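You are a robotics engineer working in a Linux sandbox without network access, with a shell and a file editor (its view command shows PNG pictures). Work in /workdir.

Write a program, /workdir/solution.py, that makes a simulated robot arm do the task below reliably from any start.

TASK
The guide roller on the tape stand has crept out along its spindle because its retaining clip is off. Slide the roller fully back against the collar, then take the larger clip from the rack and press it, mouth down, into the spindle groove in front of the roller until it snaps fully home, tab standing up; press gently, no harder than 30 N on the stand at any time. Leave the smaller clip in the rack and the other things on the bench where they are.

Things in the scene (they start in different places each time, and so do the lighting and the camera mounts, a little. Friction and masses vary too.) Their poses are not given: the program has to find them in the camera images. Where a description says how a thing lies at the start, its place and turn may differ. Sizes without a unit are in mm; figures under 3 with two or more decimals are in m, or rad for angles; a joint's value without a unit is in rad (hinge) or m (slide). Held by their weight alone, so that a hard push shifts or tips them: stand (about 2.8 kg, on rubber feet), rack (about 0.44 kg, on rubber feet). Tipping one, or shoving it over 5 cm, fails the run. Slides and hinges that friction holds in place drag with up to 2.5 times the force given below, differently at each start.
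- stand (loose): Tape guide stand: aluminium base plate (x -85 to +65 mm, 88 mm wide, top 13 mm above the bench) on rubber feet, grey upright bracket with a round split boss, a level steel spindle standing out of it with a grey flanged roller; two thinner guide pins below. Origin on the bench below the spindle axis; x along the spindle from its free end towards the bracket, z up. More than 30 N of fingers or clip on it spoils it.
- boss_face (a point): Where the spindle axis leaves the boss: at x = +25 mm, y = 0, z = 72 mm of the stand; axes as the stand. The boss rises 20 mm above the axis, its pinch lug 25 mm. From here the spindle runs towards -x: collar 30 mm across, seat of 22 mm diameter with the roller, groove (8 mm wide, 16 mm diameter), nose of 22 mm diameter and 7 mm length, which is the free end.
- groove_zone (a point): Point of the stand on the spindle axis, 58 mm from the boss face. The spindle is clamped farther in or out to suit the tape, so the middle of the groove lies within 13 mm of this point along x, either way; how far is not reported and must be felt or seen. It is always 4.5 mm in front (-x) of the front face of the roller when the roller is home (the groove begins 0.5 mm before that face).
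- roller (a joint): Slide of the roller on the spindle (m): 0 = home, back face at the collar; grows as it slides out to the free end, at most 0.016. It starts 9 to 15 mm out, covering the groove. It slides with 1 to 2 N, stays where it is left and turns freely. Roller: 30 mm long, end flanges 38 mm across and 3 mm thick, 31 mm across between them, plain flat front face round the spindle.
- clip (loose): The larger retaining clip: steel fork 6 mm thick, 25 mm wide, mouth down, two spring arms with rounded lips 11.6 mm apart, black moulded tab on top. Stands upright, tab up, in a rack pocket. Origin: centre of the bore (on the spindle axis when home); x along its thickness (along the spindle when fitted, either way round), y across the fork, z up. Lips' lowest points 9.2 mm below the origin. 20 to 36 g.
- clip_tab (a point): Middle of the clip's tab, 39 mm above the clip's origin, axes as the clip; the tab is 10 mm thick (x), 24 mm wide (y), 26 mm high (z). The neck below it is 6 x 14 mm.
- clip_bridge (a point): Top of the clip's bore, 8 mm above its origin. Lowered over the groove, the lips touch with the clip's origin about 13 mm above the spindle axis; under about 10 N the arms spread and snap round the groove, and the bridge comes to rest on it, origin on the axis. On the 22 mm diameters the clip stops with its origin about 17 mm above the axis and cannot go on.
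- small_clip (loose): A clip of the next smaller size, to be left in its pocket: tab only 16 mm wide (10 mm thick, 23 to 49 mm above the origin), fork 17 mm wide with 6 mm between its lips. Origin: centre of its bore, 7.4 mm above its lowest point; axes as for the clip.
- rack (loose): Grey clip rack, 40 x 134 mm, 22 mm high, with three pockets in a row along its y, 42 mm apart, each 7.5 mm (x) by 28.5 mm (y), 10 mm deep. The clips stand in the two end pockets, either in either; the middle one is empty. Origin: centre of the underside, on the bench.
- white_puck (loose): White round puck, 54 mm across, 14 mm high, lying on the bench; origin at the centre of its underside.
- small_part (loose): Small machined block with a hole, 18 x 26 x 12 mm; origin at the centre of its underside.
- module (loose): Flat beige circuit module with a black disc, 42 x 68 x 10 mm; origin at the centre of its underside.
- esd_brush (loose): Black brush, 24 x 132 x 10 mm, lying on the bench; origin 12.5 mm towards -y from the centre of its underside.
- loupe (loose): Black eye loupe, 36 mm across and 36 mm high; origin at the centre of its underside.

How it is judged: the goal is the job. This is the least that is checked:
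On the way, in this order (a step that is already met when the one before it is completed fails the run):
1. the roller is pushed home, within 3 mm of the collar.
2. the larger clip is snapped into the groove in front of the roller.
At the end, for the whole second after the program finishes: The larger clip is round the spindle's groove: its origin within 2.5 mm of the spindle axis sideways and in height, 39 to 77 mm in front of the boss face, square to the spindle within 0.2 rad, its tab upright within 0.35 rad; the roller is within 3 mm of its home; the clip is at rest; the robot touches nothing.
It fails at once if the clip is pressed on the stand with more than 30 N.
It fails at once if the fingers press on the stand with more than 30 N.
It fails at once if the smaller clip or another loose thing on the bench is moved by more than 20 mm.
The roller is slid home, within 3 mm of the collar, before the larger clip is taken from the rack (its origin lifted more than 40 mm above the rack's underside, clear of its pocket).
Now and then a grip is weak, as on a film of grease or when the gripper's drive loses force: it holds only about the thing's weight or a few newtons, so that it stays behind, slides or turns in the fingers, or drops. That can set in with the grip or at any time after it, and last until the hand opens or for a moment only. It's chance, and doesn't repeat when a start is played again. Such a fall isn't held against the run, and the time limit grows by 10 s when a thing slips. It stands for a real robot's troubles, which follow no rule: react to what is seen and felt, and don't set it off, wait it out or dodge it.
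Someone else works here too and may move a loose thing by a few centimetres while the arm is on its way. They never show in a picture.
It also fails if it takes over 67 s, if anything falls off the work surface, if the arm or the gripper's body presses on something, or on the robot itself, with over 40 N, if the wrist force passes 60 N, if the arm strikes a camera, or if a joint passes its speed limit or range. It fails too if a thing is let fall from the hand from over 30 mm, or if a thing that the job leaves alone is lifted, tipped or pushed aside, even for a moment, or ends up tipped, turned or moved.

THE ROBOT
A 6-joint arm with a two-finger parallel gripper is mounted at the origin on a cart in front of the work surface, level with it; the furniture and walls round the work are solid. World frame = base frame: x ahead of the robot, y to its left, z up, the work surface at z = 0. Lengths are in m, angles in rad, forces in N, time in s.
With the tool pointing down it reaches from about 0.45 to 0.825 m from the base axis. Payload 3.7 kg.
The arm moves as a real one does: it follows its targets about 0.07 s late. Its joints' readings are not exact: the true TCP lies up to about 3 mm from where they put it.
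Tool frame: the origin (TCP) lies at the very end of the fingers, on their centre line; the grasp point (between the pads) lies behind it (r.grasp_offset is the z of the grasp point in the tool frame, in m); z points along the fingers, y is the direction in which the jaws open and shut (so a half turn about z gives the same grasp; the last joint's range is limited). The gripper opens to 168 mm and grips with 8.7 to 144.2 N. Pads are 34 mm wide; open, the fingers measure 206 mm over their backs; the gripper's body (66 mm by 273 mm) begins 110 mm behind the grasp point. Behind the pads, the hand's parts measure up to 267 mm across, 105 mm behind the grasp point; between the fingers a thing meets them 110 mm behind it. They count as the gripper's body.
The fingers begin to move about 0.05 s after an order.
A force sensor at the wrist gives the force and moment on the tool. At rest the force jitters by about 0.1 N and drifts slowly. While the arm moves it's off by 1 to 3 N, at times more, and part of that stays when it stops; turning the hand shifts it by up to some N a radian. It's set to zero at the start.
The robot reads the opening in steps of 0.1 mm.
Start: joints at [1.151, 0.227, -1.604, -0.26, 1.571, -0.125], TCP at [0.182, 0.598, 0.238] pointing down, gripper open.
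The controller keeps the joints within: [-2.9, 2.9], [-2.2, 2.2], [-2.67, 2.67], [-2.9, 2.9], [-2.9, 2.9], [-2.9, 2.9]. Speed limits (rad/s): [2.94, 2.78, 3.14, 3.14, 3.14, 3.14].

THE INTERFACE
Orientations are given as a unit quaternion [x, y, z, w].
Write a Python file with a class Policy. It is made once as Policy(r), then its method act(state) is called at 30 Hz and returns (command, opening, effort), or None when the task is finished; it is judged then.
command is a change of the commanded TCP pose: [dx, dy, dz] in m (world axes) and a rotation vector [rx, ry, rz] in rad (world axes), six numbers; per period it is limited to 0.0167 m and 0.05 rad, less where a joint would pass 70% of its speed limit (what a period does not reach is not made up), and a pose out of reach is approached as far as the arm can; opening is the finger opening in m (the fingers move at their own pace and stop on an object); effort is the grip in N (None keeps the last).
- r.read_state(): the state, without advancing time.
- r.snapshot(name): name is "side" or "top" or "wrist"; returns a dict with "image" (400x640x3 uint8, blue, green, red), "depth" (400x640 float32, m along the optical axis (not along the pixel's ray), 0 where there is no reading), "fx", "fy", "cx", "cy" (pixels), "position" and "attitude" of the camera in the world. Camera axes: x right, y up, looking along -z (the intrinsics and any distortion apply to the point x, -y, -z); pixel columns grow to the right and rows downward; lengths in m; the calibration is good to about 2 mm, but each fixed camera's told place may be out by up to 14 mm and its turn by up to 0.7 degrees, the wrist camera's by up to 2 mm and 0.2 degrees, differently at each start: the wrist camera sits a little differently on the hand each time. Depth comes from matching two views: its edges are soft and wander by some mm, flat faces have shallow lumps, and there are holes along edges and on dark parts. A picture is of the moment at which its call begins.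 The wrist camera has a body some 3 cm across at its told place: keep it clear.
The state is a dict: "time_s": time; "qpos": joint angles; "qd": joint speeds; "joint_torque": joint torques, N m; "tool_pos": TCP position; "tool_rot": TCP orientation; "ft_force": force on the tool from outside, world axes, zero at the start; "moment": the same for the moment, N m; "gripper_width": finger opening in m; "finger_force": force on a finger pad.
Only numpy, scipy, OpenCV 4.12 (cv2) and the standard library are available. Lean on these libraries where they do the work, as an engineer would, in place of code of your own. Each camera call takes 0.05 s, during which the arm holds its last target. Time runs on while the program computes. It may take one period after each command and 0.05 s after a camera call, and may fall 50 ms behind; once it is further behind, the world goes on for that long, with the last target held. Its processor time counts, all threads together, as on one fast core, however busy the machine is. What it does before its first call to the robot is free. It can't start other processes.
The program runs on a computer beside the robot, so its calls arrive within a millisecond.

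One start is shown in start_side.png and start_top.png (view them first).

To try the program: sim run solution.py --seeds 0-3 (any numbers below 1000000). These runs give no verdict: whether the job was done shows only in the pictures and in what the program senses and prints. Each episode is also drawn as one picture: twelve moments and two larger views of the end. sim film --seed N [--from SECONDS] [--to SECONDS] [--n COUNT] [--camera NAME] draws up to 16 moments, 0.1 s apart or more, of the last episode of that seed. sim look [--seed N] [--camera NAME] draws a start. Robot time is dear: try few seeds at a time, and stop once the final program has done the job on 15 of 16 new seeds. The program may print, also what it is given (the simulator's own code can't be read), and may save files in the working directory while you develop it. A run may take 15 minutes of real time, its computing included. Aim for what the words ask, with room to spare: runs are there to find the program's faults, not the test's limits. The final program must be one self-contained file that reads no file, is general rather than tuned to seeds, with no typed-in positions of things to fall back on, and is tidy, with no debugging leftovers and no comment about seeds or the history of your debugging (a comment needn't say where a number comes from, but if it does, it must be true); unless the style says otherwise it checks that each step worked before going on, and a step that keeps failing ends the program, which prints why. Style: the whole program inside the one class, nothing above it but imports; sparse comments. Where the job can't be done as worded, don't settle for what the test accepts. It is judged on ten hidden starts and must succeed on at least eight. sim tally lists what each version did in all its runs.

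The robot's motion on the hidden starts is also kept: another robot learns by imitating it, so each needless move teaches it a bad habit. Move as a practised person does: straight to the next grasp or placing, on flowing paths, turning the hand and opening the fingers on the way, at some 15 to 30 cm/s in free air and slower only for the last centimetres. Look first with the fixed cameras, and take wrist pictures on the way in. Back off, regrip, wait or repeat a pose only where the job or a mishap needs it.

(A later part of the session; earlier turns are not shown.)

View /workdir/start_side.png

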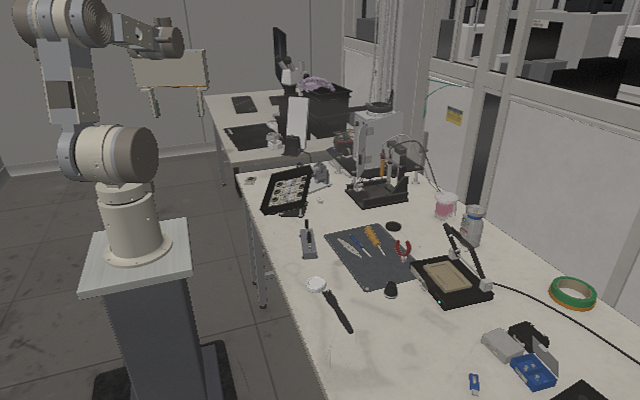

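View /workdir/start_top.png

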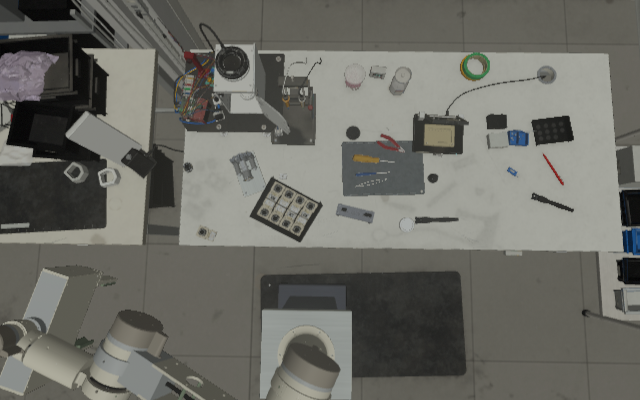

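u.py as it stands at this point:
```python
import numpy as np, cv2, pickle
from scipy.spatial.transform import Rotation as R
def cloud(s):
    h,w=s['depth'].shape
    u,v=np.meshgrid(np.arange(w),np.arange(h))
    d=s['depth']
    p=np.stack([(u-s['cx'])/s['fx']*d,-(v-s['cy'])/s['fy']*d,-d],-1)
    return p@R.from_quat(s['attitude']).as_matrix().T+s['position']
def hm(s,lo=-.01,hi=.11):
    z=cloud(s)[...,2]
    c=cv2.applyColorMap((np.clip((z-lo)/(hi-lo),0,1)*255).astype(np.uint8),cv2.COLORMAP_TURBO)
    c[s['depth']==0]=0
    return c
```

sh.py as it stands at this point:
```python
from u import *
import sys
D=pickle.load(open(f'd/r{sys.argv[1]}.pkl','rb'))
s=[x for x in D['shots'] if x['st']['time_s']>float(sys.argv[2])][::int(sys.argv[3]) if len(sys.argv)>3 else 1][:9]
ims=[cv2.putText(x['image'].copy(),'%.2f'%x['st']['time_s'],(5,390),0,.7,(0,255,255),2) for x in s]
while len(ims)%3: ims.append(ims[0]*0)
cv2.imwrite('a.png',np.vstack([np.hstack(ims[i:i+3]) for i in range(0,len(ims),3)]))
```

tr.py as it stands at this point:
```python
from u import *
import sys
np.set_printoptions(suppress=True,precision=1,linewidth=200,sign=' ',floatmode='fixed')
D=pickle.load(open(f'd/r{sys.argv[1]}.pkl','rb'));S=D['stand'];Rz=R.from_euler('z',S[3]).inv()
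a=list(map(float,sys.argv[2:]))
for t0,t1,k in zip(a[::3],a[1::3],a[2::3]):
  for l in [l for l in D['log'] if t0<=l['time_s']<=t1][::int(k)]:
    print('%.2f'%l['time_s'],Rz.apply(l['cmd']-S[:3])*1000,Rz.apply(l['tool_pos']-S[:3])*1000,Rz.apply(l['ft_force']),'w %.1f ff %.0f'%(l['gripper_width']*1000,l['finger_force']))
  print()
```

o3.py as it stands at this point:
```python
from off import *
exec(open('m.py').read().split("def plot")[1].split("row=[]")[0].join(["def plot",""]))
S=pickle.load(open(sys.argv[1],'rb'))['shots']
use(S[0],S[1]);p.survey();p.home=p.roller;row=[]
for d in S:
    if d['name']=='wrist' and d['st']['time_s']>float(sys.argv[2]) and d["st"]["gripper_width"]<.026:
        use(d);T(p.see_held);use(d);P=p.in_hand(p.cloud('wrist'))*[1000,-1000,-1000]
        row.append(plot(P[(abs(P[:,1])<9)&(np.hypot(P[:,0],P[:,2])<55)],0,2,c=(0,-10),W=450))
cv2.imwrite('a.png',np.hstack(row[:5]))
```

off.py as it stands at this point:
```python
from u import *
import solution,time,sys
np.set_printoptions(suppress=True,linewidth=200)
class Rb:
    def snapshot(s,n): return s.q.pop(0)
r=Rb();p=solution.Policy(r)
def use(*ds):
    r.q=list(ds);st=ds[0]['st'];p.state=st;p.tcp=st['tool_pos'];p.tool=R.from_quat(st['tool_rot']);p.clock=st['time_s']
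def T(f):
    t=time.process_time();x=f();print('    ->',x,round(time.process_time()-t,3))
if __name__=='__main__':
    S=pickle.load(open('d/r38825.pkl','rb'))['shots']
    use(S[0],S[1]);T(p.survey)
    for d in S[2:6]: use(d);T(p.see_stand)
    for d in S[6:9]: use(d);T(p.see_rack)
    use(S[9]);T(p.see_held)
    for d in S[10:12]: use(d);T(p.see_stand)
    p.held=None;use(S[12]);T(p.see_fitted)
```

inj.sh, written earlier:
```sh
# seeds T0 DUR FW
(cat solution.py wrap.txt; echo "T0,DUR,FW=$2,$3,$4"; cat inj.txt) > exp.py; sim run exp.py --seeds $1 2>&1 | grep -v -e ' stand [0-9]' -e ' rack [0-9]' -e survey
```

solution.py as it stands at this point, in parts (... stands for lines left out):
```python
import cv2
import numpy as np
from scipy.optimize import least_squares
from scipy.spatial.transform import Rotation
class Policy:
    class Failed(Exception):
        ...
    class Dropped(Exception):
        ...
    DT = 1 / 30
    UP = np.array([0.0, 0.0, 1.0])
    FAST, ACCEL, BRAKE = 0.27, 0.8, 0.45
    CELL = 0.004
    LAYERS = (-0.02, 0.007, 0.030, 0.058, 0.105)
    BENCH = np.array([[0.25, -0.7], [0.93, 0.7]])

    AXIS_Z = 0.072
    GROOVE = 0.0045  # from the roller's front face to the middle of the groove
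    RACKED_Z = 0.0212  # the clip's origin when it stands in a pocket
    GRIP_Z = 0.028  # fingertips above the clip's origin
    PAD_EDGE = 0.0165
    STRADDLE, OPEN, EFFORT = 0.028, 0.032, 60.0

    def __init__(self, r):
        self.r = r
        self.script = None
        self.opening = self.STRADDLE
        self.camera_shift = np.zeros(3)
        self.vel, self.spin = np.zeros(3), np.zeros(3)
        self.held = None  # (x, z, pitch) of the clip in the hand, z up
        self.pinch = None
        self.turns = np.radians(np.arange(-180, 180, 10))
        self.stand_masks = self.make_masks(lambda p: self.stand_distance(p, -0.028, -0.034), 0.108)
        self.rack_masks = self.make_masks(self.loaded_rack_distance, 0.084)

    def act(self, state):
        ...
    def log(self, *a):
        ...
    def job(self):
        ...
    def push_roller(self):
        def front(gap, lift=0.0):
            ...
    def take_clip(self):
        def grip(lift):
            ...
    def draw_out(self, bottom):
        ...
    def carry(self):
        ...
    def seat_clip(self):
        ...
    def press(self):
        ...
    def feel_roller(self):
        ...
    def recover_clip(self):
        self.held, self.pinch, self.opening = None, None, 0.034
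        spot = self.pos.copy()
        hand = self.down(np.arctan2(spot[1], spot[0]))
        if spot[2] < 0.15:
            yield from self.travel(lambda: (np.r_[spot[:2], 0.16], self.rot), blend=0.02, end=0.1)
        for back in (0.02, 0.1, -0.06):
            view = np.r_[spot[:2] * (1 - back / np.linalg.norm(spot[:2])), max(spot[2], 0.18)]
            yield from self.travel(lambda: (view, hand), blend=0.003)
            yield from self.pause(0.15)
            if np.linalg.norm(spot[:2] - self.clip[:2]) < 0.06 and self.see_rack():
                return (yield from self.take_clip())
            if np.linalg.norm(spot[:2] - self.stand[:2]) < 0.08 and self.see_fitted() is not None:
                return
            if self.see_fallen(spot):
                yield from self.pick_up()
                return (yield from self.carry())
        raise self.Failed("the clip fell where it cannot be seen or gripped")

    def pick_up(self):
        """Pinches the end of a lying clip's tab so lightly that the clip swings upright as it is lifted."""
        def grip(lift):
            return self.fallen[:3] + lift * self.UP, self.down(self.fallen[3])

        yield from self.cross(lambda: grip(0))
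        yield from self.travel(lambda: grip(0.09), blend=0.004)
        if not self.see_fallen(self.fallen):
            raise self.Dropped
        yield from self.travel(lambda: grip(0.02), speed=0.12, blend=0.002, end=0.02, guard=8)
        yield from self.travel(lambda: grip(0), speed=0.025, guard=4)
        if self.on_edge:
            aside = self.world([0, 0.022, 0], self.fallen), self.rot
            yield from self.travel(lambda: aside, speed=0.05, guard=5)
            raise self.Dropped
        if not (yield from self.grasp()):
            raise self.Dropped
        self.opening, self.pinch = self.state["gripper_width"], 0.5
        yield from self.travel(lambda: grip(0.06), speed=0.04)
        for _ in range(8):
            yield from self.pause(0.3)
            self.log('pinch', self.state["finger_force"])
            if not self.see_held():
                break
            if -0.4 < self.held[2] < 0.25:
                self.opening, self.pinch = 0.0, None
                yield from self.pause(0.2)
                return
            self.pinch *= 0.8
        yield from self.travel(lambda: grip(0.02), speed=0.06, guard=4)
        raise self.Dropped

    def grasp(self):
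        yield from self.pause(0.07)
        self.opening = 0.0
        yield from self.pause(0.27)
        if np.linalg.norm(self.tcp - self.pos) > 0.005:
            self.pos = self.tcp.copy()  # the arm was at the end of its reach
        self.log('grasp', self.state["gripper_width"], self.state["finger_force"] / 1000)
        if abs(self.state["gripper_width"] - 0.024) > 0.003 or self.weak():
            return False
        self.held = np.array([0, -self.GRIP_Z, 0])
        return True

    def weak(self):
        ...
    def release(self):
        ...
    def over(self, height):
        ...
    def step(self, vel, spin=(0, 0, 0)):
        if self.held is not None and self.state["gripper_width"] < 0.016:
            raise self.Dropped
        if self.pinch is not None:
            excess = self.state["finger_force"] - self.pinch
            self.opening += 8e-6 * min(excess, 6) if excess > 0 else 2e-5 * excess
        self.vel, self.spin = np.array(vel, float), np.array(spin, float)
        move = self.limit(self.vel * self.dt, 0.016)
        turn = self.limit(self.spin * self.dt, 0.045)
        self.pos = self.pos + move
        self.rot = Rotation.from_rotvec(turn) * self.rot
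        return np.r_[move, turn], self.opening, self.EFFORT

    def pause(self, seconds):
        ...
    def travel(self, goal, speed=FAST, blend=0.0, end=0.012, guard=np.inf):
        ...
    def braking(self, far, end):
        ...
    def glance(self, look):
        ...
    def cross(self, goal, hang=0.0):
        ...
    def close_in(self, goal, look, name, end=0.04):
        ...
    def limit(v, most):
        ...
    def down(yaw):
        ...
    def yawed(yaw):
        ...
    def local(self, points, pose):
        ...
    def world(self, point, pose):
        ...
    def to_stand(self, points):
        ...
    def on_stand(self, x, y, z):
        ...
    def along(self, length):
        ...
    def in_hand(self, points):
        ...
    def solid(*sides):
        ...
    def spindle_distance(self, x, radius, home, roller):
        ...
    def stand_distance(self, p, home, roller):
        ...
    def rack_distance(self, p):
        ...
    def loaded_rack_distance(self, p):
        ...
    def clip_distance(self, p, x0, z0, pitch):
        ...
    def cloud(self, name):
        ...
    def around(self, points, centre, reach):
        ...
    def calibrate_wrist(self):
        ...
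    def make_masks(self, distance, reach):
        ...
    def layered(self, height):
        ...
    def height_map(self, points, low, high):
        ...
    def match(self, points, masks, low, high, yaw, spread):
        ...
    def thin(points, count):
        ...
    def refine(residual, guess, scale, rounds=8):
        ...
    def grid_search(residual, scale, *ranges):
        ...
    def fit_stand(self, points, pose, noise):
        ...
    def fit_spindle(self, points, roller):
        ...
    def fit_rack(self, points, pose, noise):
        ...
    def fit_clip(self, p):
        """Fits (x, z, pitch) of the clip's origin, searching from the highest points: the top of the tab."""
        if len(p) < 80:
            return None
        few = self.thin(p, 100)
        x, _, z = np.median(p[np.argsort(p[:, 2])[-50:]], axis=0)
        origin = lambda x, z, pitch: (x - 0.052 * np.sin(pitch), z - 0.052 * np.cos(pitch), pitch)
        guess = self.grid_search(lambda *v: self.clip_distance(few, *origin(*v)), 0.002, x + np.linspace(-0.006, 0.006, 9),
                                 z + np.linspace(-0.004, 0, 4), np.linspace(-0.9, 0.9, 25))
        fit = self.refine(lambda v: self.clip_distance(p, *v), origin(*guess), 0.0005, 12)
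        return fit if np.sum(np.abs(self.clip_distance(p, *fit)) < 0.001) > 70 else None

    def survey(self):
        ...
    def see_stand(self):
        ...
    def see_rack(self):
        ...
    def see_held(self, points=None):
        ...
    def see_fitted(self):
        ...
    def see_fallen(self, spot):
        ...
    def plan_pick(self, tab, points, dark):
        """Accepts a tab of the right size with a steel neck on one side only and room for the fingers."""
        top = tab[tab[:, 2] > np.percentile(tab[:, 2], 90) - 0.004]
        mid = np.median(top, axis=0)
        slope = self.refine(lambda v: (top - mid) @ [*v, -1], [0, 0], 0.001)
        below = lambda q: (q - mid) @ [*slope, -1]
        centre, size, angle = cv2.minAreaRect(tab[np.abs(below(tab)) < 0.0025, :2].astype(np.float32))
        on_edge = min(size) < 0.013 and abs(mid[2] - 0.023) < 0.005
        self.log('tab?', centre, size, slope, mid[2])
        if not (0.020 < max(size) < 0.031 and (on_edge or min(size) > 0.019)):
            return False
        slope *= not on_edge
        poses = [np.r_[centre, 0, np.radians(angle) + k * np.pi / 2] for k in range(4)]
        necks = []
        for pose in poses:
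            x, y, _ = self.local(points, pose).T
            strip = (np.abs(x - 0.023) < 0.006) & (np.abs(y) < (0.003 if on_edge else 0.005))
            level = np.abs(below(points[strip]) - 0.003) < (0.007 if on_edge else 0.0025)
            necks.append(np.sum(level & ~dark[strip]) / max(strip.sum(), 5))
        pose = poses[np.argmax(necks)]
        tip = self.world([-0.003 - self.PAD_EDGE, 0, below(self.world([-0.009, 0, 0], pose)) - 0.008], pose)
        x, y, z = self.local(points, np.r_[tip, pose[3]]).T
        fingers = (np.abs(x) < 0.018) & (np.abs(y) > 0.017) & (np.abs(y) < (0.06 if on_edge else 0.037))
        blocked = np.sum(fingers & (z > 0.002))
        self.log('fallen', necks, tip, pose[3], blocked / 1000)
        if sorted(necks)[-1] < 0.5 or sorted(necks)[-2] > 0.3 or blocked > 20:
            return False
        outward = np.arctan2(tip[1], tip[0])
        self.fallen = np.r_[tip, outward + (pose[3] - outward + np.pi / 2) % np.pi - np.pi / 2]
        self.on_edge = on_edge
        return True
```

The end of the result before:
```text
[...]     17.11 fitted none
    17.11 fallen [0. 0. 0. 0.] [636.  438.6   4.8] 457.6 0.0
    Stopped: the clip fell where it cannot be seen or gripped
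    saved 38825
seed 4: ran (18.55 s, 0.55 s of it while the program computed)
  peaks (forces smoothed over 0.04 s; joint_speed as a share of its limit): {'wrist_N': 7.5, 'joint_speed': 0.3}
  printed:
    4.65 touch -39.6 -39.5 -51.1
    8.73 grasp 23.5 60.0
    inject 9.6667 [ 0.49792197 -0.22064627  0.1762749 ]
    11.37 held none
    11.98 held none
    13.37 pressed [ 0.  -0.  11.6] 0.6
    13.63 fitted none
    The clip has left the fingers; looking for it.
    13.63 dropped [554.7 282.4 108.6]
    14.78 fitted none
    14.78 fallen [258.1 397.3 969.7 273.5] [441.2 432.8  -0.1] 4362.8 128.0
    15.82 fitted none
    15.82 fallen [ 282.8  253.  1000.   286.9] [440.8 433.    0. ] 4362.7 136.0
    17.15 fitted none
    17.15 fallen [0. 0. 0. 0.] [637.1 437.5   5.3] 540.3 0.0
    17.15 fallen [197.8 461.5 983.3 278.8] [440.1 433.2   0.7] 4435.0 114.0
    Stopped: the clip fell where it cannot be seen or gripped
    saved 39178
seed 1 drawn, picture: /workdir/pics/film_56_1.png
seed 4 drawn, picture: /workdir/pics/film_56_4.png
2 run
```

```bash
cd /workdir; sed -i 's/sorted(necks)\[-2\] > 0.3/sorted(necks)[-2] > 0.12/' solution.py
sed -i "s/s._o+=1.2e-5\*(st\['finger_force'\]-FW)/e=st['finger_force']-FW;s._o+=8e-6*min(e,4) if e>0 else 2e-5*e/" inj.txt;  sh inj.sh 1,4 1.0 99 0.6 | grep -v 'tab?'
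```

```text
seed 1: ran (18.41 s, 0.57 s of it while the program computed)
  peaks (forces smoothed over 0.04 s; joint_speed as a share of its limit): {'wrist_N': 8.67, 'joint_speed': 0.32}
  printed:
    4.71 touch -19.9 -19.6 -31.8
    8.79 grasp 23.5 60.0
    inject 9.725 [ 0.43365184 -0.26496852  0.17516449]
    11.53 held [ -0.2 -29.    1.6]
    12.11 held [ -0.1 -29.    4.7]
    13.53 pressed [ 0.5  0.2 11.8] 3.7
    13.79 fitted [  0.4  13.2 -14.5]
    The clip is not home; gripping again.
    14.31 grasp 23.5 60.0
    14.31 held [  0.5 -28.7 -14.8]
    15.99 pressed [ 0.8  0.5 -0.1] 8.8
    16.26 fitted [  1.3   0.2 -26.3]
    Done: the roller is home and the clip is seated.
    saved 38825
seed 4: ran (18.55 s, 0.55 s of it while the program computed)
  peaks (forces smoothed over 0.04 s; joint_speed as a share of its limit): {'wrist_N': 7.5, 'joint_speed': 0.3}
  printed:
    4.65 touch -39.6 -39.5 -51.1
    8.73 grasp 23.5 60.0
    inject 9.6667 [ 0.49792197 -0.22064627  0.1762749 ]
    11.37 held none
    11.98 held none
    13.37 pressed [ 0.  -0.  11.7] 0.6
    13.63 fitted none
    The clip has left the fingers; looking for it.
    13.63 dropped [554.7 282.4 108.6]
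    14.78 fitted none
    14.78 fallen [258.1 397.3 969.7 273.5] [441.2 432.8  -0.1] 4362.6 129.0
    15.82 fitted none
    15.82 fallen [314.6 227.3 915.1 335.9] [442.1 432.5  -0.1] 4297.4 131.0
    17.15 fitted none
    17.15 fallen [0. 0. 0. 0.] [637.1 437.4   5.3] 535.0 0.0
    17.15 fallen [208.8 435.9 983.3 281.6] [440.1 433.1   0.7] 4433.1 114.0
    Stopped: the clip fell where it cannot be seen or gripped
    saved 39178
seed 1 drawn, picture: /workdir/pics/film_58_1.png
seed 4 drawn, picture: /workdir/pics/film_58_4.png
2 run
```

```bash
cd /workdir; python3 - <<'E'
from u import *
L=pickle.load(open('d/r39178.pkl','rb'))['log']
print([(round(l['time_s'],2),round(l['gripper_width']*1e3,2),round(l['finger_force'],2)) for l in L if 9.6<l['time_s']<10.8])
E
sed -i "s/s._o=st\['gripper_width'\]+.0002/s._o=st['gripper_width']/" inj.txt
sh inj.sh 4 1.0 99 0.6 | grep -v 'tab?'; sh inj.sh 6,10,15 1.2 0.1 0 | grep -v 'tab?'
```

```text
[(9.63, 23.54, 60.0), (9.67, 23.54, 60.0), (9.7, 23.54, 60.0), (9.73, 23.54, 60.0), (9.77, 23.54, 60.0), (9.8, 23.54, 60.0), (9.83, 23.54, 60.0), (9.87, 23.65, 39.71), (9.9, 23.98, 7.11), (9.93, 23.98, 2.2), (9.97, 23.98, 1.08), (10.0, 23.98, 0.6), (10.03, 23.98, 0.28), (10.07, 23.98, 0.0), (10.1, 23.98, 0.0), (10.13, 23.98, 0.0), (10.17, 23.98, 0.0), (10.2, 23.98, 0.0), (10.23, 23.98, 0.0), (10.27, 23.98, 0.0), (10.3, 23.98, 0.0), (10.33, 23.98, 0.0), (10.37, 23.98, 0.0), (10.4, 23.87, 0.0), (10.43, 23.87, 0.0), (10.47, 23.87, 0.0), (10.5, 23.87, 0.0), (10.53, 23.87, 0.0), (10.57, 23.87, 0.0), (10.6, 23.87, 0.0), (10.63, 23.87, 0.0), (10.67, 23.87, 0.0), (10.7, 23.76, 0.0), (10.73, 23.76, 0.0), (10.77, 23.76, 0.0)]
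seed 4: ran (18.54 s, 0.61 s of it while the program computed)
  peaks (forces smoothed over 0.04 s; joint_speed as a share of its limit): {'wrist_N': 6.75, 'joint_speed': 0.3}
  printed:
    4.67 touch -39.3 -39.1 -50.9
    8.72 grasp 23.5 60.0
    inject 9.6583 [ 0.49823699 -0.22024034  0.17627806]
    11.36 held [ -1.  -29.   15.3]
    11.94 held none
    13.36 pressed [ 0.   0.  11.6] 0.6
    13.62 fitted none
    The clip has left the fingers; looking for it.
    13.62 dropped [555.7 282.3 109.5]
    14.78 fitted none
    14.78 fallen [206.5 450.7 989.6 190.9] [439.  433.5   0. ] 4506.6 127.0
    15.81 fitted none
    15.81 fallen [250.  395.3 956.5 322.8] [435.7 434.6   0.2] 4666.9 138.0
    15.81 fallen [  0.    0.    0.  566.8] [496.8 185.1   1.4] 5808.3 521.0
    17.14 fitted none
    17.14 fallen [7.9 0.  0.  0. ] [637.  438.7   5. ] 470.1 0.0
    17.14 fallen [ 195.1  600.  1000.   298.2] [437.4 433.8   0.2] 4568.1 103.0
    Stopped: the clip fell where it cannot be seen or gripped
    saved 39178
seed 4 drawn, picture: /workdir/pics/film_59_4.png
1 run
seed 6: ran (23.04 s, 0.62 s of it while the program computed)
  peaks (forces smoothed over 0.04 s; joint_speed as a share of its limit): {'wrist_N': 7.75, 'joint_speed': 0.35}
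  printed:
    4.62 touch -21.4 -21.3 -31.4
    8.93 grasp 23.5 60.0
    inject 10.0333 [ 0.51317876 -0.27014046  0.20362989]
    The clip has left the fingers; looking for it.
    10.3 dropped [ 520.7 -203.3  218.3]
    11.43 fallen [  29.1    0.  1000.     0. ] [ 585.9 -181.2    4. ] 3839.4 8.0
    12.95 fallen [0. 0. 0. 0.] [ 713.9 -400.1   17.7] 963.5 0.0
    12.95 fallen [  16.7    0.  1000.     0. ] [ 586.8 -182.9    4.6] 3779.4 68.0
    The clip has left the fingers; looking for it.
    12.95 dropped [ 586.3 -181.1  100.1]
    14.9 fallen [  32.6    0.  1000.     0. ] [ 586.4 -182.5    4.1] 3797.1 29.0
    15.85 fallen [ 38.5   0.  966.9   0. ] [ 586.2 -181.7    3.9] 3801.2 11.0
    17.3 fallen [0. 0. 0. 0.] [ 713.8 -397.1   16.8] 924.3 0.0
    17.3 fallen [  59.7    0.  1000.     0. ] [ 587.  -183.1    4.5] 3745.3 87.0
    The clip has left the fingers; looking for it.
    17.3 dropped [ 585.9 -182.    99.6]
    19.25 fallen [ 11.   0. 957.   0.] [ 585.5 -181.7    4.1] 3854.4 30.0
    20.2 fallen [ 24.4   0.  928.    0. ] [ 586.5 -182.1    4. ] 3774.7 13.0
    21.62 fallen [0. 0. 0. 0.] [ 713.2 -393.5   17. ] 810.0 0.0
    21.62 fallen [  90.9    0.  1000.     0. ] [ 587.2 -183.     4.5] 3760.2 82.0
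    The clip has left the fingers; looking for it.
    21.62 dropped [ 586.3 -182.5   99.9]
    Stopped: the clip keeps slipping out of the fingers
    saved 37203
seed 10: ran (41.23 s, 0.55 s of it while the program computed)
  peaks (forces smoothed over 0.04 s; joint_speed as a share of its limit): {'wrist_N': 8.91, 'joint_speed': 0.34}
  printed:
    4.75 touch -18.2 -18.3 -32.0
    9.13 grasp 23.5 60.0
    inject 10.2667 [ 0.48526033 -0.23188104  0.20337134]
    The clip has left the fingers; looking for it.
    10.53 dropped [ 499.5 -160.7  210.8]
    11.57 fallen [  0.    0.  945.5  18.9] [ 603.5 -133.1    3.7] 3579.3 0.0
    12.88 fallen [  0.    0.  993.2   0. ] [ 603.6 -134.2    4.2] 3567.5 0.0
    14.97 grasp 22.8 60.0
    16.9 pinch 0.0
    16.9 held none
    The clip has left the fingers; looking for it.
    17.82 dropped [ 603.7 -133.6   25.9]
    19.68 fallen [  0.    0.  981.3   0. ] [ 651.5 -107.3    2.8] 3339.2 0.0
    20.73 fallen [  0.    0.  229.4   0. ] [ 709.6 -140.5   12. ] 4302.0 0.0
    20.73 fallen [  0.    0.  962.7   0. ] [ 652.  -106.7    3.2] 3394.2 0.0
    22.82 grasp 22.7 59.7
    24.75 pinch 0.0
    24.75 held none
    The clip has left the fingers; looking for it.
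    25.67 dropped [ 652.1 -106.2   24.9]
    27.33 fallen [  0.  990.3   0.    0. ] [ 674.1 -112.     0.4] 2533.0 3.0
    28.38 fallen [  0. 993.   0.   0.] [ 674.6 -112.9    0.8] 2530.3 1.0
    30.47 grasp 22.8 60.0
    32.4 pinch 500.3
    32.4 held [-24.5 -42.9 341.2]
    32.75 pinch 419.3
    32.75 held [-23.7 -43.2 325.6]
    33.1 pinch 323.3
    33.1 held [-16.6 -45.4 197.8]
    35.62 held [-16.2 -45.5 185.1]
    36.17 held [-16.5 -45.5 193.1]
    38.82 pressed [ 1.   0.1 -0.2] 8.8
    39.08 fitted [0.3 0.2 8.3]
    Done: the roller is home and the clip is seated.
    saved 38223
seed 15: ran (33.16 s, 0.56 s of it while the program computed)
  peaks (forces smoothed over 0.04 s; joint_speed as a share of its limit): {'wrist_N': 6.54, 'joint_speed': 0.35}
  printed:
    4.79 touch -27.5 -27.5 -38.5
    8.57 grasp 23.5 60.0
    inject 9.675 [ 0.46395589 -0.11846807  0.203126  ]
    The clip has left the fingers; looking for it.
    9.94 dropped [488.3 -51.9 213.6]
    11.04 fallen [  0.  962.3   0.    0. ] [628.8 -94.2   0.9] 3070.9 0.0
    12.46 fallen [  0.  965.3   0.    0. ] [630.3 -94.7   2.1] 3084.6 0.0
    14.54 grasp 22.8 59.9
    16.48 pinch 0.0
    16.48 held none
    The clip has left the fingers; looking for it.
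    17.39 dropped [630.3 -94.2  23.9]
    18.79 fallen [  0.  962.3   0.    0. ] [651.3 -69.6   2. ] 2926.5 0.0
    19.71 fallen [0.  0.  7.8 0. ] [ 707.8 -139.2   11.9] 4392.4 0.0
    19.71 fallen [  0.  991.3   0.    0. ] [651.6 -69.9   2.1] 2918.8 0.0
    21.79 grasp 22.8 60.0
    23.73 pinch 0.0
    23.73 held none
    The clip has left the fingers; looking for it.
    24.64 dropped [651.7 -69.4  23.9]
    26.04 fallen [   0. 1000.    0.    0.] [673.1 -73.2   1.8] 2954.8 0.0
    26.93 fallen [  0.  951.7   0.    0. ] [673.8 -73.9   2.1] 2943.8 0.0
    29.01 grasp 22.7 60.0
    30.94 pinch 0.0
    30.94 held none
    The clip has left the fingers; looking for it.
    31.86 dropped [673.8 -73.4  23.9]
    Stopped: the clip keeps slipping out of the fingers
    saved 37717
seed 6 drawn, picture: /workdir/pics/film_62_6.png
seed 10 drawn, picture: /workdir/pics/film_62_10.png
seed 15 drawn, picture: /workdir/pics/film_62_15.png
3 run
```

```bash
cd /workdir; python3 - <<'E'
from u import *
for k,a in (('37717',14.9),('37717',22.2),('38223',15.4),('38223',30.9)):
  L=pickle.load(open(f'd/r{k}.pkl','rb'))['log']
  print(k,' '.join('%.3f/%.2f/%.0f'%(l['open']*1e3,l['finger_force'],l['tool_pos'][2]*1e3) for l in L if a<l['time_s']<a+1.4));print()
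L=pickle.load(open(f'd/r39178.pkl','rb'))['log']
print(' '.join('%.1f/%.2f'%(l['time_s'],l['finger_force']) for l in L if 10<l['time_s']<12))
E
python3 sh.py 37203 11 
```

View /workdir/a.png

```text
37717 23.357/16.26/15 23.405/15.28/16 23.453/14.34/17 23.501/13.42/19 23.549/12.52/20 23.597/11.64/21 23.645/10.77/22 23.693/9.93/24 23.741/9.11/25 23.789/8.31/26 23.837/7.53/28 23.885/6.78/29 23.929/6.06/30 23.968/5.36/32 24.002/4.71/33 24.031/4.14/34 24.056/3.66/36 24.078/3.25/37 24.098/2.90/38 24.114/2.61/40 24.129/2.37/41 24.143/2.16/42 24.155/1.98/44 24.165/1.83/45 24.175/1.70/46 24.183/1.57/48 24.190/1.30/49 24.190/0.59/50 24.181/0.00/52 24.171/0.00/53 24.161/0.00/54 24.151/0.00/56 24.141/0.00/57 24.131/0.00/58 24.121/0.00/60 24.111/0.00/61 24.101/0.00/62 24.091/0.00/62 24.081/0.00/63 24.071/0.00/63 24.061/0.00/63 24.051/0.00/63

37717 23.453/14.36/17 23.501/13.36/19 23.549/12.38/20 23.597/11.42/21 23.645/10.48/22 23.693/9.57/24 23.741/8.68/25 23.789/7.81/26 23.837/6.97/28 23.882/6.16/29 23.921/5.39/30 23.955/4.67/32 23.983/4.03/33 24.007/3.49/34 24.027/3.05/36 24.045/2.69/37 24.060/2.39/38 24.073/2.14/40 24.085/1.94/41 24.095/1.77/42 24.104/1.62/44 24.111/1.44/45 24.114/0.86/46 24.106/0.07/48 24.097/0.07/49 24.090/0.13/50 24.080/0.00/52 24.070/0.00/53 24.060/0.00/55 24.050/0.00/56 24.040/0.00/57 24.030/0.00/58 24.020/0.00/60 24.010/0.00/61 24.000/0.00/62 23.990/0.00/62 23.980/0.00/63 23.970/0.00/63 23.960/0.00/63 23.950/0.00/63 23.940/0.00/63 23.930/0.00/63

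38223 23.501/13.07/21 23.549/12.09/22 23.597/11.13/23 23.645/10.20/25 23.693/9.28/26 23.741/8.40/27 23.789/7.54/28 23.837/6.70/30 23.880/5.90/31 23.917/5.13/32 23.949/4.43/34 23.975/3.82/35 23.998/3.31/37 24.017/2.90/38 24.033/2.56/39 24.048/2.28/41 24.060/2.05/42 24.071/1.85/43 24.080/1.69/45 24.089/1.56/46 24.096/1.36/47 24.098/0.83/49 24.090/0.07/50 24.080/0.04/51 24.078/0.40/53 24.077/0.41/54 24.074/0.37/55 24.071/0.32/57 24.066/0.25/58 24.056/0.05/59 24.047/0.02/60 24.037/0.00/62 24.027/0.00/63 24.017/0.00/64 24.007/0.00/64 23.997/0.00/65 23.987/0.00/65 23.977/0.00/65 23.967/0.00/65 23.957/0.00/65 23.947/0.00/65

38223 23.501/13.67/17 23.549/12.63/19 23.597/11.59/20 23.645/10.55/21 23.693/9.52/22 23.741/8.48/24 23.789/7.44/25 23.836/6.40/26 23.875/5.36/28 23.906/4.33/29 23.929/3.41/30 23.947/2.70/32 23.960/2.17/33 23.970/1.78/34 23.978/1.50/36 23.985/1.29/37 23.988/0.93/38 23.986/0.40/40 23.982/0.32/41 23.979/0.32/42 23.974/0.28/44 23.971/0.35/45 23.970/0.43/46 23.970/0.49/48 23.970/0.54/49 23.970/0.56/50 23.971/0.56/52 23.971/0.56/53 23.972/0.55/54 23.972/0.54/56 23.972/0.54/57 23.973/0.53/58 23.973/0.52/59 23.973/0.52/60 23.973/0.51/61 23.973/0.51/61 23.973/0.51/62 23.973/0.51/62 23.973/0.50/62 23.973/0.50/62 23.973/0.50/62

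10.0/4.76 10.1/3.78 10.1/2.86 10.1/2.09 10.2/1.54 10.2/1.18 10.2/0.94 10.3/0.80 10.3/0.71 10.3/0.66 10.4/0.63 10.4/0.61 10.4/0.60 10.5/0.59 10.5/0.59 10.5/0.59 10.6/0.60 10.6/0.60 10.6/0.60 10.7/0.60 10.7/0.60 10.7/0.60 10.8/0.60 10.8/0.60 10.8/0.60 10.9/0.60 10.9/0.60 10.9/0.60 11.0/0.60 11.0/0.60 11.0/0.60 11.1/0.60 11.1/0.60 11.1/0.60 11.2/0.60 11.2/0.60 11.2/0.60 11.3/0.60 11.3/0.60 11.3/0.60 11.4/0.61 11.4/0.19 11.5/0.00 11.5/0.00 11.5/0.00 11.6/0.00 11.6/0.00 11.6/0.00 11.7/0.00 11.7/0.00 11.7/0.00 11.8/0.00 11.8/0.00 11.8/0.00 11.9/0.00 11.9/0.00 11.9/0.00
```

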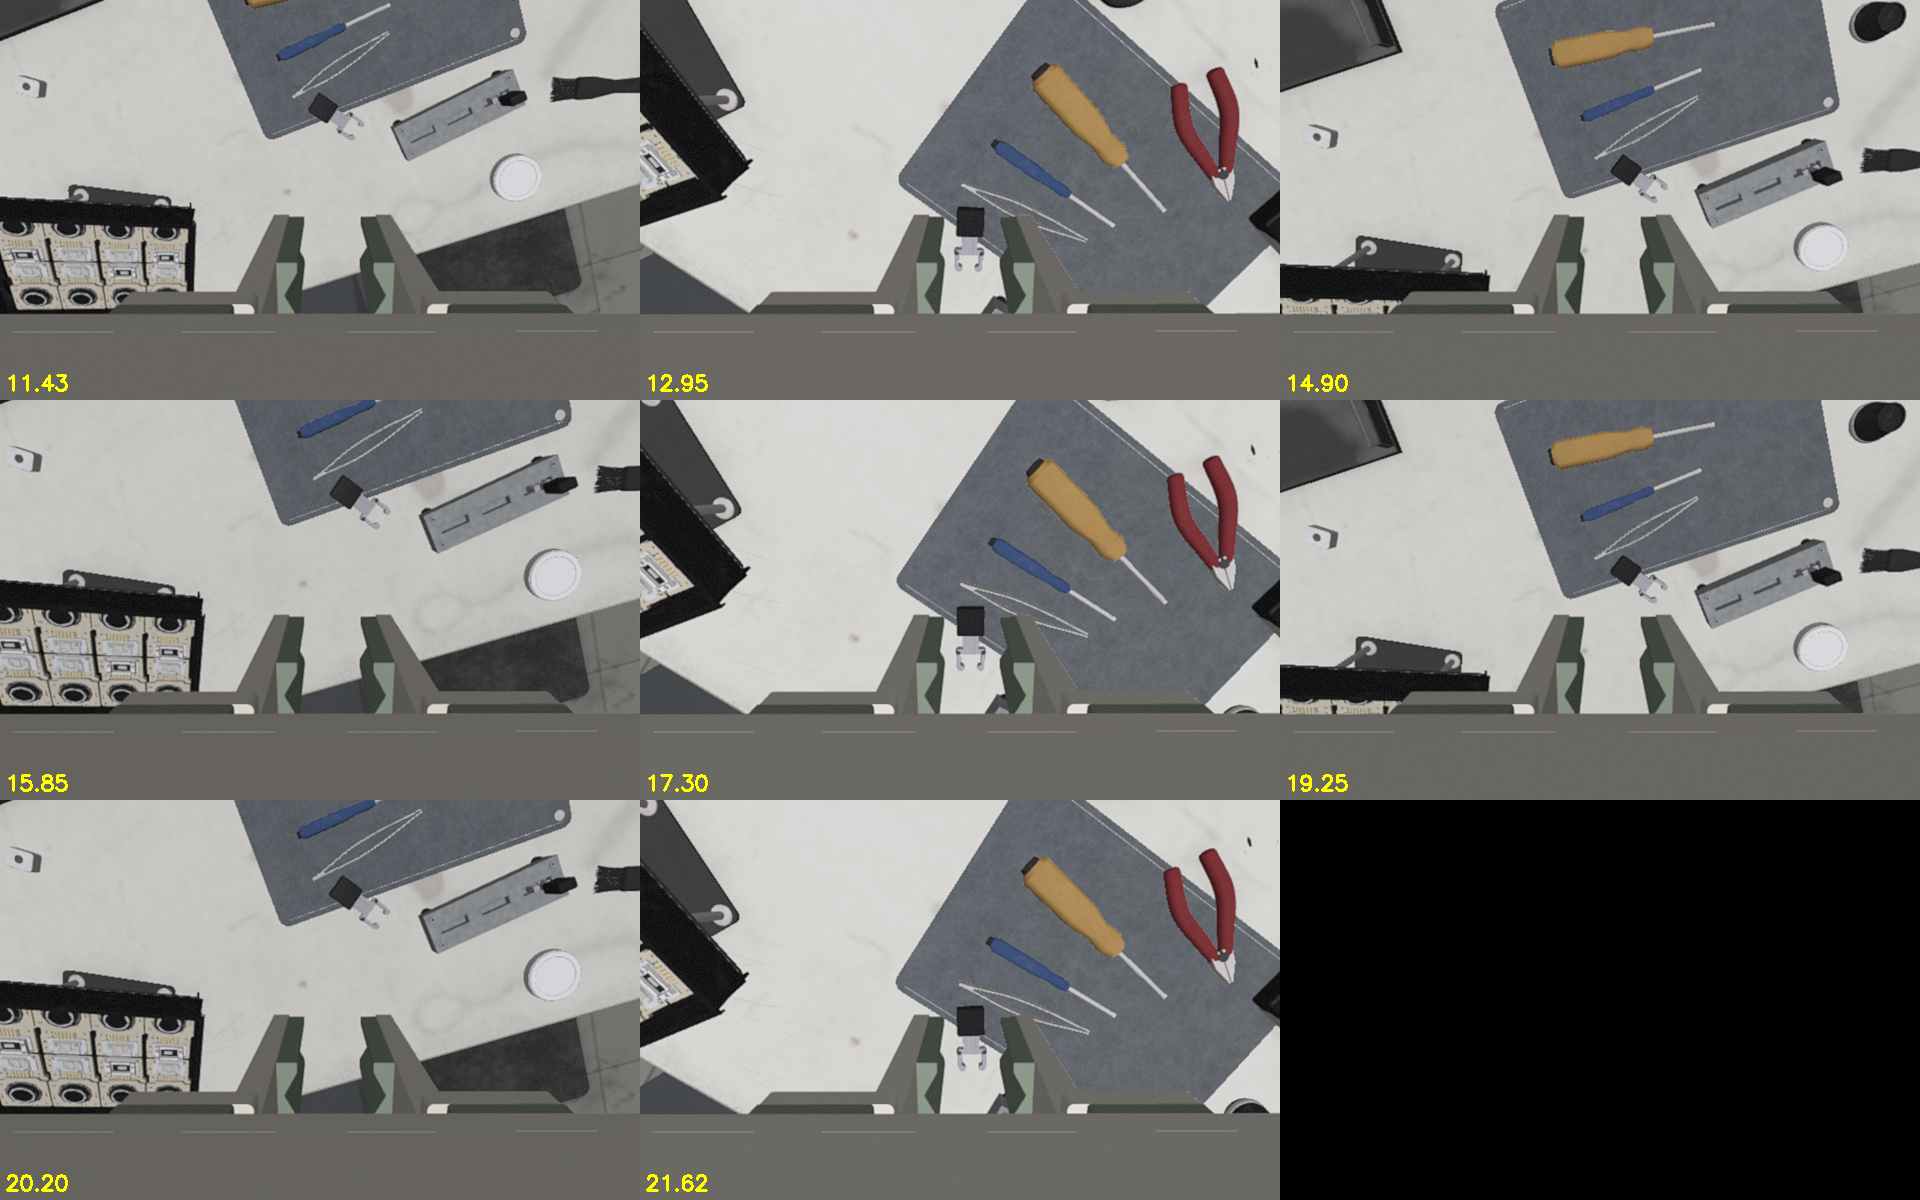

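```bash
cd /workdir; python3 - <<'E'
s=open('solution.py').read()
def rep(a,b,n=1):
    global s
    assert s.count(a)>=1,a
    s=s.replace(a,b)
def cut(a,b,new):
    global s
    i=s.index(a);j=s.index(b,i) if b else len(s)
    s=s[:i]+new+s[j:]
cut('''        yield from self.travel(lambda: grip(0), speed=0.025, guard=4)
        if self.on_edge''',"    def grasp",'''        yield from self.travel(lambda: grip(0.003), speed=0.025, guard=4)
        if self.on_edge:
            aside = self.world([0, 0.022, 0], self.fallen), self.rot
            yield from self.travel(lambda: aside, speed=0.05, guard=5)
            raise self.Dropped
        self.opening = self.TAB_WIDTH - 0.6 / self.FINGER_STIFFNESS
        yield from self.pause(0.4)
        self.log('pinch0', self.state["finger_force"])
        # Sliding the pads down the tab squares it between them.
        yield from self.travel(lambda: grip(-0.001), speed=0.008, guard=15)
        yield from self.pause(0.2)
        self.log('pinch1', self.state["finger_force"], self.tcp[2] - self.fallen[2])
        yield from self.travel(lambda: grip(0.06), speed=0.04)
        for pinch in (0.6, 0.48, 0.38, 0.3, 0.24):
            self.opening = self.TAB_WIDTH - pinch / self.FINGER_STIFFNESS
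            yield from self.pause(0.35)
            self.log('pinch', self.state["finger_force"])
            if not self.see_held():
                raise self.Dropped
            if -0.4 < self.held[2] < 0.25:
                self.opening = 0.0
                yield from self.pause(0.2)
                return
        yield from self.travel(lambda: grip(0.02), speed=0.04, guard=3)
        raise self.Dropped

''')
cut("        if self.pinch is not None","        self.vel, self.spin = np.array(vel","")
rep("        self.pinch = None\n","")
rep("self.held, self.pinch, self.opening = None, None, 0.034","self.held, self.opening = None, 0.034")
rep("    PAD_EDGE = 0.0165\n","    TAB_WIDTH = 0.024\n    PAD_EDGE = 0.0165\n    FINGER_STIFFNESS = 2e4  # N of grip per m that the ordered opening falls short of the thing held\n")
rep('''["gripper_width"] - 0.024)''','''["gripper_width"] - self.TAB_WIDTH)''')
rep("fingers & (z > 0.002)","fingers & (z > 0.0035)")
open('solution.py','w').write(s)
E
sh inj.sh 6,10,15 1.2 0.1 0 | grep -v 'tab?'
```

```text
seed 6: ran (23.85 s, 0.63 s of it while the program computed)
  peaks (forces smoothed over 0.04 s; joint_speed as a share of its limit): {'wrist_N': 8.55, 'joint_speed': 0.35}
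  printed:
    4.72 touch -21.6 -21.6 -31.5
    9.03 grasp 23.5 60.0
    inject 10.1333 [ 0.51298246 -0.26968487  0.20360211]
    The clip has left the fingers; looking for it.
    10.4 dropped [ 520.5 -202.8  218.3]
    11.53 fallen [  0.    0.    0.  989.9] [ 539.4 -237.7   -0.2] 4911.9 16.0
    13.08 fallen [  0.    0.    0.  978.1] [ 537.7 -239.     0.4] 4969.7 74.0
    The clip has left the fingers; looking for it.
    13.08 dropped [ 539.7 -237.6   95.8]
    15.03 no clip 733.3 [ 516.8 -327.4   -2.   132.5]
    15.03 fallen [  0.    0.    0.  948.3] [ 538.1 -238.2    0. ] 4959.5 22.0
    16.03 no clip 750.8 [ 516.9 -326.6   -2.3  133.1]
    16.03 fallen [  7.4   0.    0.  984.4] [ 538.3 -237.8   -0.4] 4945.9 39.0
    17.33 no clip 521.1 [ 518.2 -337.2   -2.2  132.8]
    17.33 fallen [0. 0. 0. 0.] [ 627.6 -470.2   22.2] 772.8 0.0
    17.33 fallen [  0.   0.   0. 956.] [ 539.8 -238.3    0.5] 4878.7 0.0
    18.93 fallen [  0.    0.    0.  970.9] [ 538.  -238.7    0.4] 4963.6 61.0
    The clip has left the fingers; looking for it.
    18.93 dropped [ 540.3 -237.3   96.9]
    20.92 no clip 743.1 [ 516.9 -327.1   -2.   132.1]
    20.92 fallen [  0.    0.    0.  952.8] [ 538.8 -238.3   -0.1] 4928.0 20.0
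    22.45 fallen [  0.    0.    0.  988.3] [ 538.8 -238.7    0.4] 4928.7 38.0
    The clip has left the fingers; looking for it.
    22.45 dropped [ 538.9 -238.1   95.8]
    Stopped: the clip keeps slipping out of the fingers
    saved 37203
seed 10: ran (39.17 s, 0.58 s of it while the program computed)
  peaks (forces smoothed over 0.04 s; joint_speed as a share of its limit): {'wrist_N': 8.56, 'joint_speed': 0.4}
  printed:
    4.78 touch -18.3 -18.4 -32.2
    9.17 grasp 23.5 60.0
    inject 10.3 [ 0.48518276 -0.23224667  0.20336025]
    The clip has left the fingers; looking for it.
    10.57 dropped [ 499.4 -161.1  210.8]
    11.6 fallen [  0.    0.  940.6   0. ] [568.3 -78.9   1.6] 4037.6 0.0
    13.25 fallen [  0.    0.  955.9   0. ] [567.7 -79.4   1.8] 4051.5 0.0
    15.3 pinch0 2086.8
    16.0 pinch1 2709.0 0.1
    18.0 pinch 2549.0
    18.0 held [-13.5 -45.  -53.6]
    20.35 held [  -7.5  -44.5 -132.9]
    20.93 held [-15.2 -45.  -56. ]
    21.22 held [-16.  -45.1 -28.3]
    24.17 pressed [ 0.1 -0.2 -3.1] 0.5
    24.43 fitted none
    The clip has left the fingers; looking for it.
    24.43 dropped [606.3 327.4 112.2]
    25.75 fitted none
    25.75 fallen [0. 0. 0. 0.] [637.5 437.7   5.2] 563.0 0.0
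    25.75 fallen [1000.    0.    0.    0.] [547.4 281.   15.2] 1265.6 0.0
    27.02 fallen [ 245.3  418.  1000.   230. ] [426.9 420.7   0.4] 4392.9 194.0
    27.02 fallen [984.6   0.    0.    0. ] [546.3 280.7  15.1] 1253.5 0.0
    29.07 pinch0 2166.1
    29.77 pinch1 2249.1 0.2
    31.77 pinch 312.2
    31.77 held [  4.  -48.6  61.7]
    33.65 held [  4.  -48.6  57.1]
    34.1 held [  3.9 -48.6  60.9]
    36.75 pressed [ 1.1  0.  -0.4] 8.7
    37.02 fitted [ 0.8  0.1 -0.1]
    Done: the roller is home and the clip is seated.
    saved 38223
seed 15: ran (26.77 s, 0.58 s of it while the program computed)
  peaks (forces smoothed over 0.04 s; joint_speed as a share of its limit): {'wrist_N': 9.28, 'joint_speed': 0.35}
  printed:
    4.92 touch -27.6 -27.9 -38.8
    8.7 grasp 23.5 60.0
    inject 9.8 [ 0.46402666 -0.11864809  0.20313378]
    The clip has left the fingers; looking for it.
    10.07 dropped [488.3 -52.1 213.6]
    11.17 fallen [  0.  970.9   0.    0. ] [ 515.2 -163.6    1.2] 1599.6 0.0
    13.15 fallen [  0.  976.9   0.    0. ] [ 516.6 -165.2    2.2] 1610.0 0.0
    15.17 pinch0 383.3
    15.87 pinch1 648.1 -0.1
    17.83 pinch 531.6
    17.83 held [-25.4 -42.7 368.9]
    18.22 pinch 425.9
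    18.22 held [-22.8 -43.6 312.8]
    18.6 pinch 315.4
    18.6 held [-14.7 -46.  165.7]
    21.12 held [-14.4 -46.1 156.7]
    21.7 held [-14.6 -46.  161. ]
    24.35 pressed [ 1.   0.2 -0.2] 8.9
    24.62 fitted [  1.3   0.1 -15.4]
    Done: the roller is home and the clip is seated.
    saved 37717
seed 6 drawn, picture: /workdir/pics/film_65_6.png
seed 10 drawn, picture: /workdir/pics/film_65_10.png
seed 15 drawn, picture: /workdir/pics/film_65_15.png
3 run
```

```bash
cd /workdir; python3 - <<'E'
from u import *
D=pickle.load(open('d/r38223.pkl','rb'))
z=lambda im:cv2.resize(im[130:310,240:420],None,fx=3,fy=3,interpolation=cv2.INTER_CUBIC)
s=[x for x in D['shots'] if x['st']['time_s']>13][:6];print([(x['st']['time_s'],x['st']['gripper_width']) for x in s])
cv2.imwrite('a.png',np.vstack([np.hstack([z(x['image']) for x in s[:3]]),np.hstack([z(x['image']) for x in s[3:]])]))
E
python3 tr.py 38223 21.5 24.3 6
```

View /workdir/a.png

```text
[(13.25, 0.034008000000000004), (18.0, 0.02398), (20.35, 0.022454000000000002), (20.9333, 0.022454000000000002), (21.2167, 0.022454000000000002), (24.4333, 0.03161)]
21.50 [ -7.0  -0.1 151.9] [ -6.4   0.5 159.6] [-0.4  0.2 -0.9] w 22.5 ff 60
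21.70 [ -7.1  -0.3 146.4] [ -6.5   0.4 151.1] [ 0.2  0.3 -1.1] w 22.5 ff 60
21.90 [ -7.3  -0.5 141.4] [ -6.8   0.2 145.0] [ 0.2 -0.3 -0.2] w 22.5 ff 60
22.10 [ -7.3  -0.6 136.9] [ -7.1   0.0 140.1] [ 0.1  0.0 -0.1] w 22.5 ff 60
22.30 [ -7.3  -0.7 132.9] [ -7.1   0.0 135.8] [ 0.2 -0.1  0.2] w 22.5 ff 60
22.50 [ -7.2  -0.8 129.3] [ -7.1  -0.0 131.9] [ 0.3  0.1 -0.3] w 22.5 ff 60
22.70 [ -7.2  -0.8 125.8] [ -7.0  -0.2 128.4] [ 0.3 -0.1 -0.4] w 22.5 ff 60
22.90 [ -7.2  -0.8 122.5] [ -7.0  -0.3 125.0] [ 0.2  0.2 -0.2] w 22.5 ff 60
23.10 [ -7.2  -0.8 119.5] [ -7.0  -0.3 121.7] [ 0.2 -0.0 -0.2] w 22.5 ff 60
23.30 [ -7.2  -0.8 117.9] [ -7.0  -0.3 119.3] [ 0.3  0.0 -0.3] w 22.5 ff 60
23.50 [ -7.2  -0.8 116.7] [ -6.9  -0.3 118.3] [ 0.2  0.2 -0.1] w 22.5 ff 60
23.70 [ -7.2  -0.8 115.5] [ -6.9  -0.3 117.1] [ 0.3  0.4 -0.3] w 22.5 ff 60
23.90 [ -7.2  -0.8 114.3] [ -7.0  -0.3 115.8] [ 0.4  0.2 -0.1] w 22.5 ff 60
24.10 [ -7.2  -0.8 113.1] [ -7.0  -0.3 114.6] [ 0.3 -0.1 -0.1] w 22.5 ff 60
24.30 [ -7.2  -0.8 113.0] [ -7.0  -0.4 113.7] [ 0.1  0.2  0.2] w 25.9 ff 0
```

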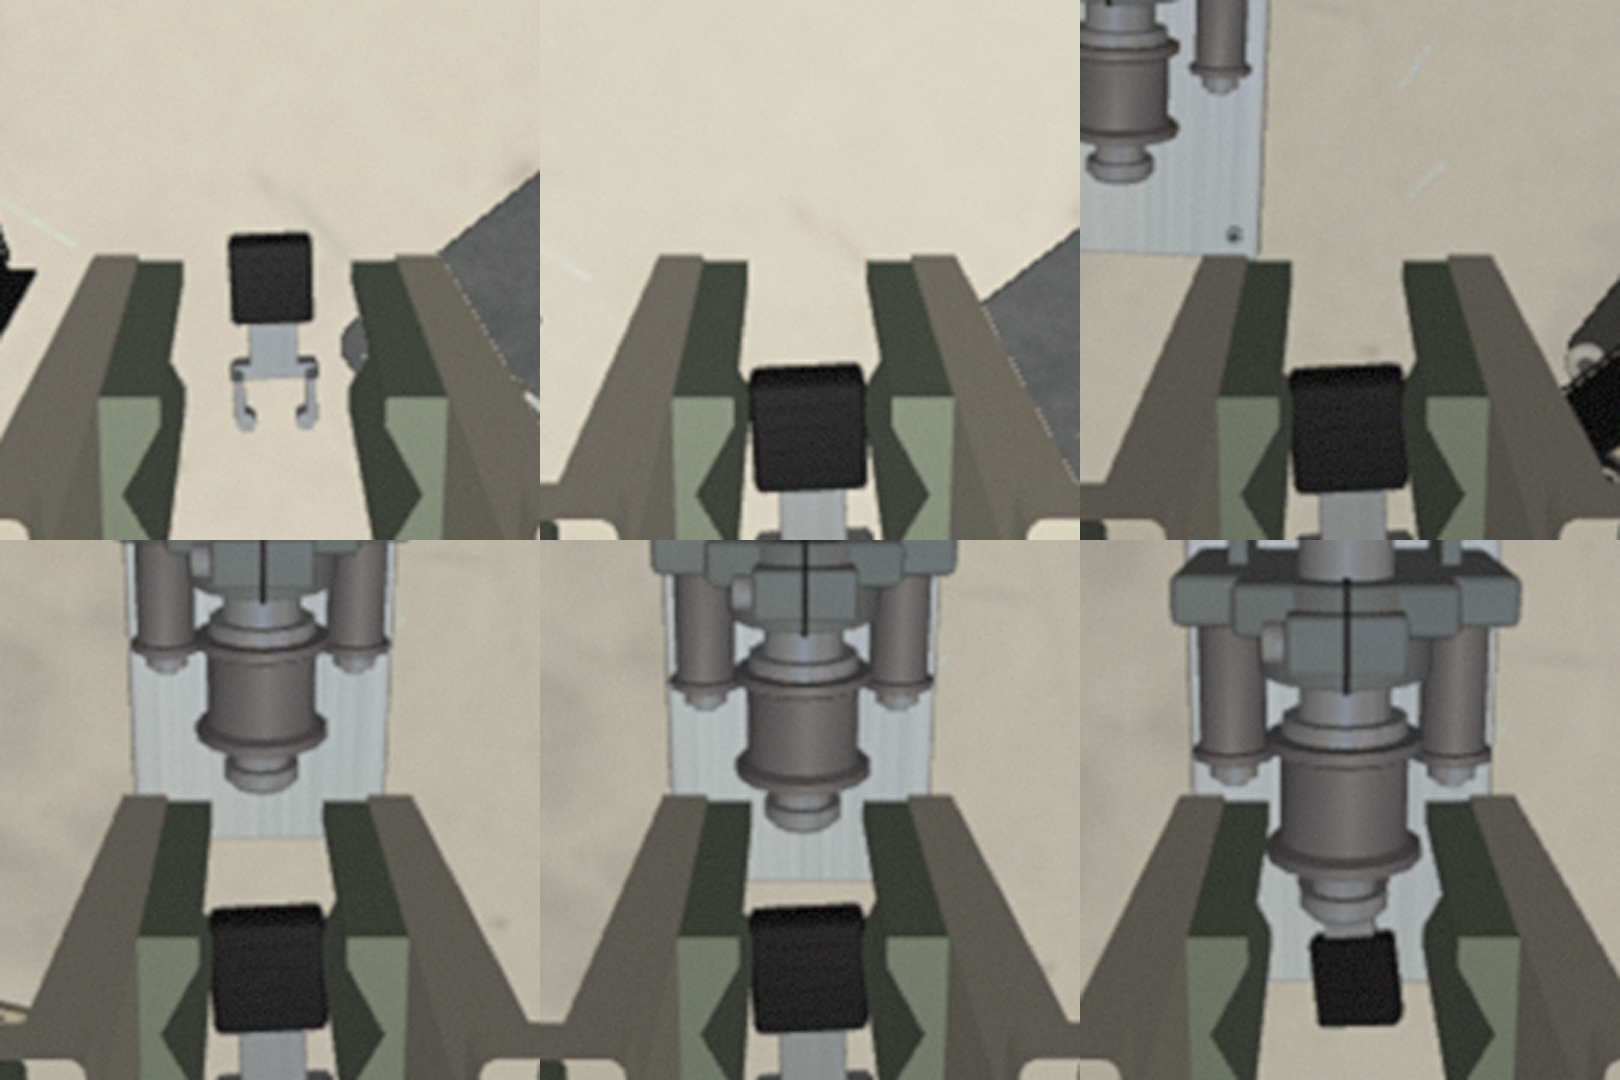

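```bash
cd /workdir; export OMP_NUM_THREADS=1 OPENBLAS_NUM_THREADS=1; python3 - <<'E'
s=open('solution.py').read()
def rep(a,b,n=1):
    global s
    assert s.count(a)>=1,a
    s=s.replace(a,b)
rep('''        return fit if np.sum(np.abs(self.clip_distance(p, *fit)) < 0.001) > 70 else None
''','''        self.log('share', np.mean(np.abs(self.clip_distance(p, *fit)) < 0.0015), len(p) / 1000)
        return fit if np.mean(np.abs(self.clip_distance(p, *fit)) < 0.0015) > 0.65 else None
''')
open('solution.py','w').write(s)
E
python3 o3.py d/r38223.pkl 17 | grep -e share -e held; python3 o3.py d/r37717.pkl 17| grep -e share -e held; python3 - <<'E' | grep share | awk '{print $3,$4}' | sort -n | head -20
from off import *
import glob
for f in glob.glob('d/r*.pkl'):
    try: D=pickle.load(open(f,'rb'))
    except: continue
    S=D['shots']
    if len(S)>14 or S[-1]['st']['tool_pos'][1]<.1 or S[-1]['st']['tool_pos'][2]>.105: continue
    use(S[0],S[1]);p.camera_shift=np.zeros(3);p.held=None;p.survey()
    for d in S[2:]:
        use(d);st=d['st'];y=st['tool_pos'][1];w=st['gripper_width']
        p.held=np.array([0,-.028,0]) if w<.025 else None
        if y>.1: p.see_fitted() if d is S[-1] else p.see_stand()
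        elif w>.025: p.see_rack()
E
```

```text
18.0 share 373.5 1561.0
18.0 held none
20.35 share 430.0 1542.0
20.35 held none
20.93 share 371.3 1535.0
20.93 held none
21.22 share 375.3 1524.0
21.22 held none
31.77 share 961.0 795.0
31.77 held [  4.  -48.6  61.7]
33.65 share 958.4 770.0
33.65 held [  4.  -48.6  57.1]
34.1 share 968.0 718.0
34.1 held [  3.9 -48.6  60.9]
17.83 share 957.1 536.0
17.83 held [-25.4 -42.7 368.9]
18.22 share 962.8 537.0
18.22 held [-22.8 -43.6 312.8]
18.6 share 968.3 788.0
18.6 held [-14.7 -46.  165.7]
21.12 share 958.8 776.0
21.12 held [-14.4 -46.1 156.7]
21.7 share 953.8 779.0
21.7 held [-14.6 -46.  161. ]
795.2 293.0
881.5 405.0
883.8 370.0
886.4 405.0
895.5 440.0
903.3 455.0
908.6 405.0
910.3 379.0
912.2 991.0
912.8 1193.0
913.7 394.0
914.2 466.0
915.8 392.0
916.9 1095.0
918.0 1147.0
918.7 418.0
918.7 443.0
920.3 1242.0
920.5 1119.0
922.7 375.0
```

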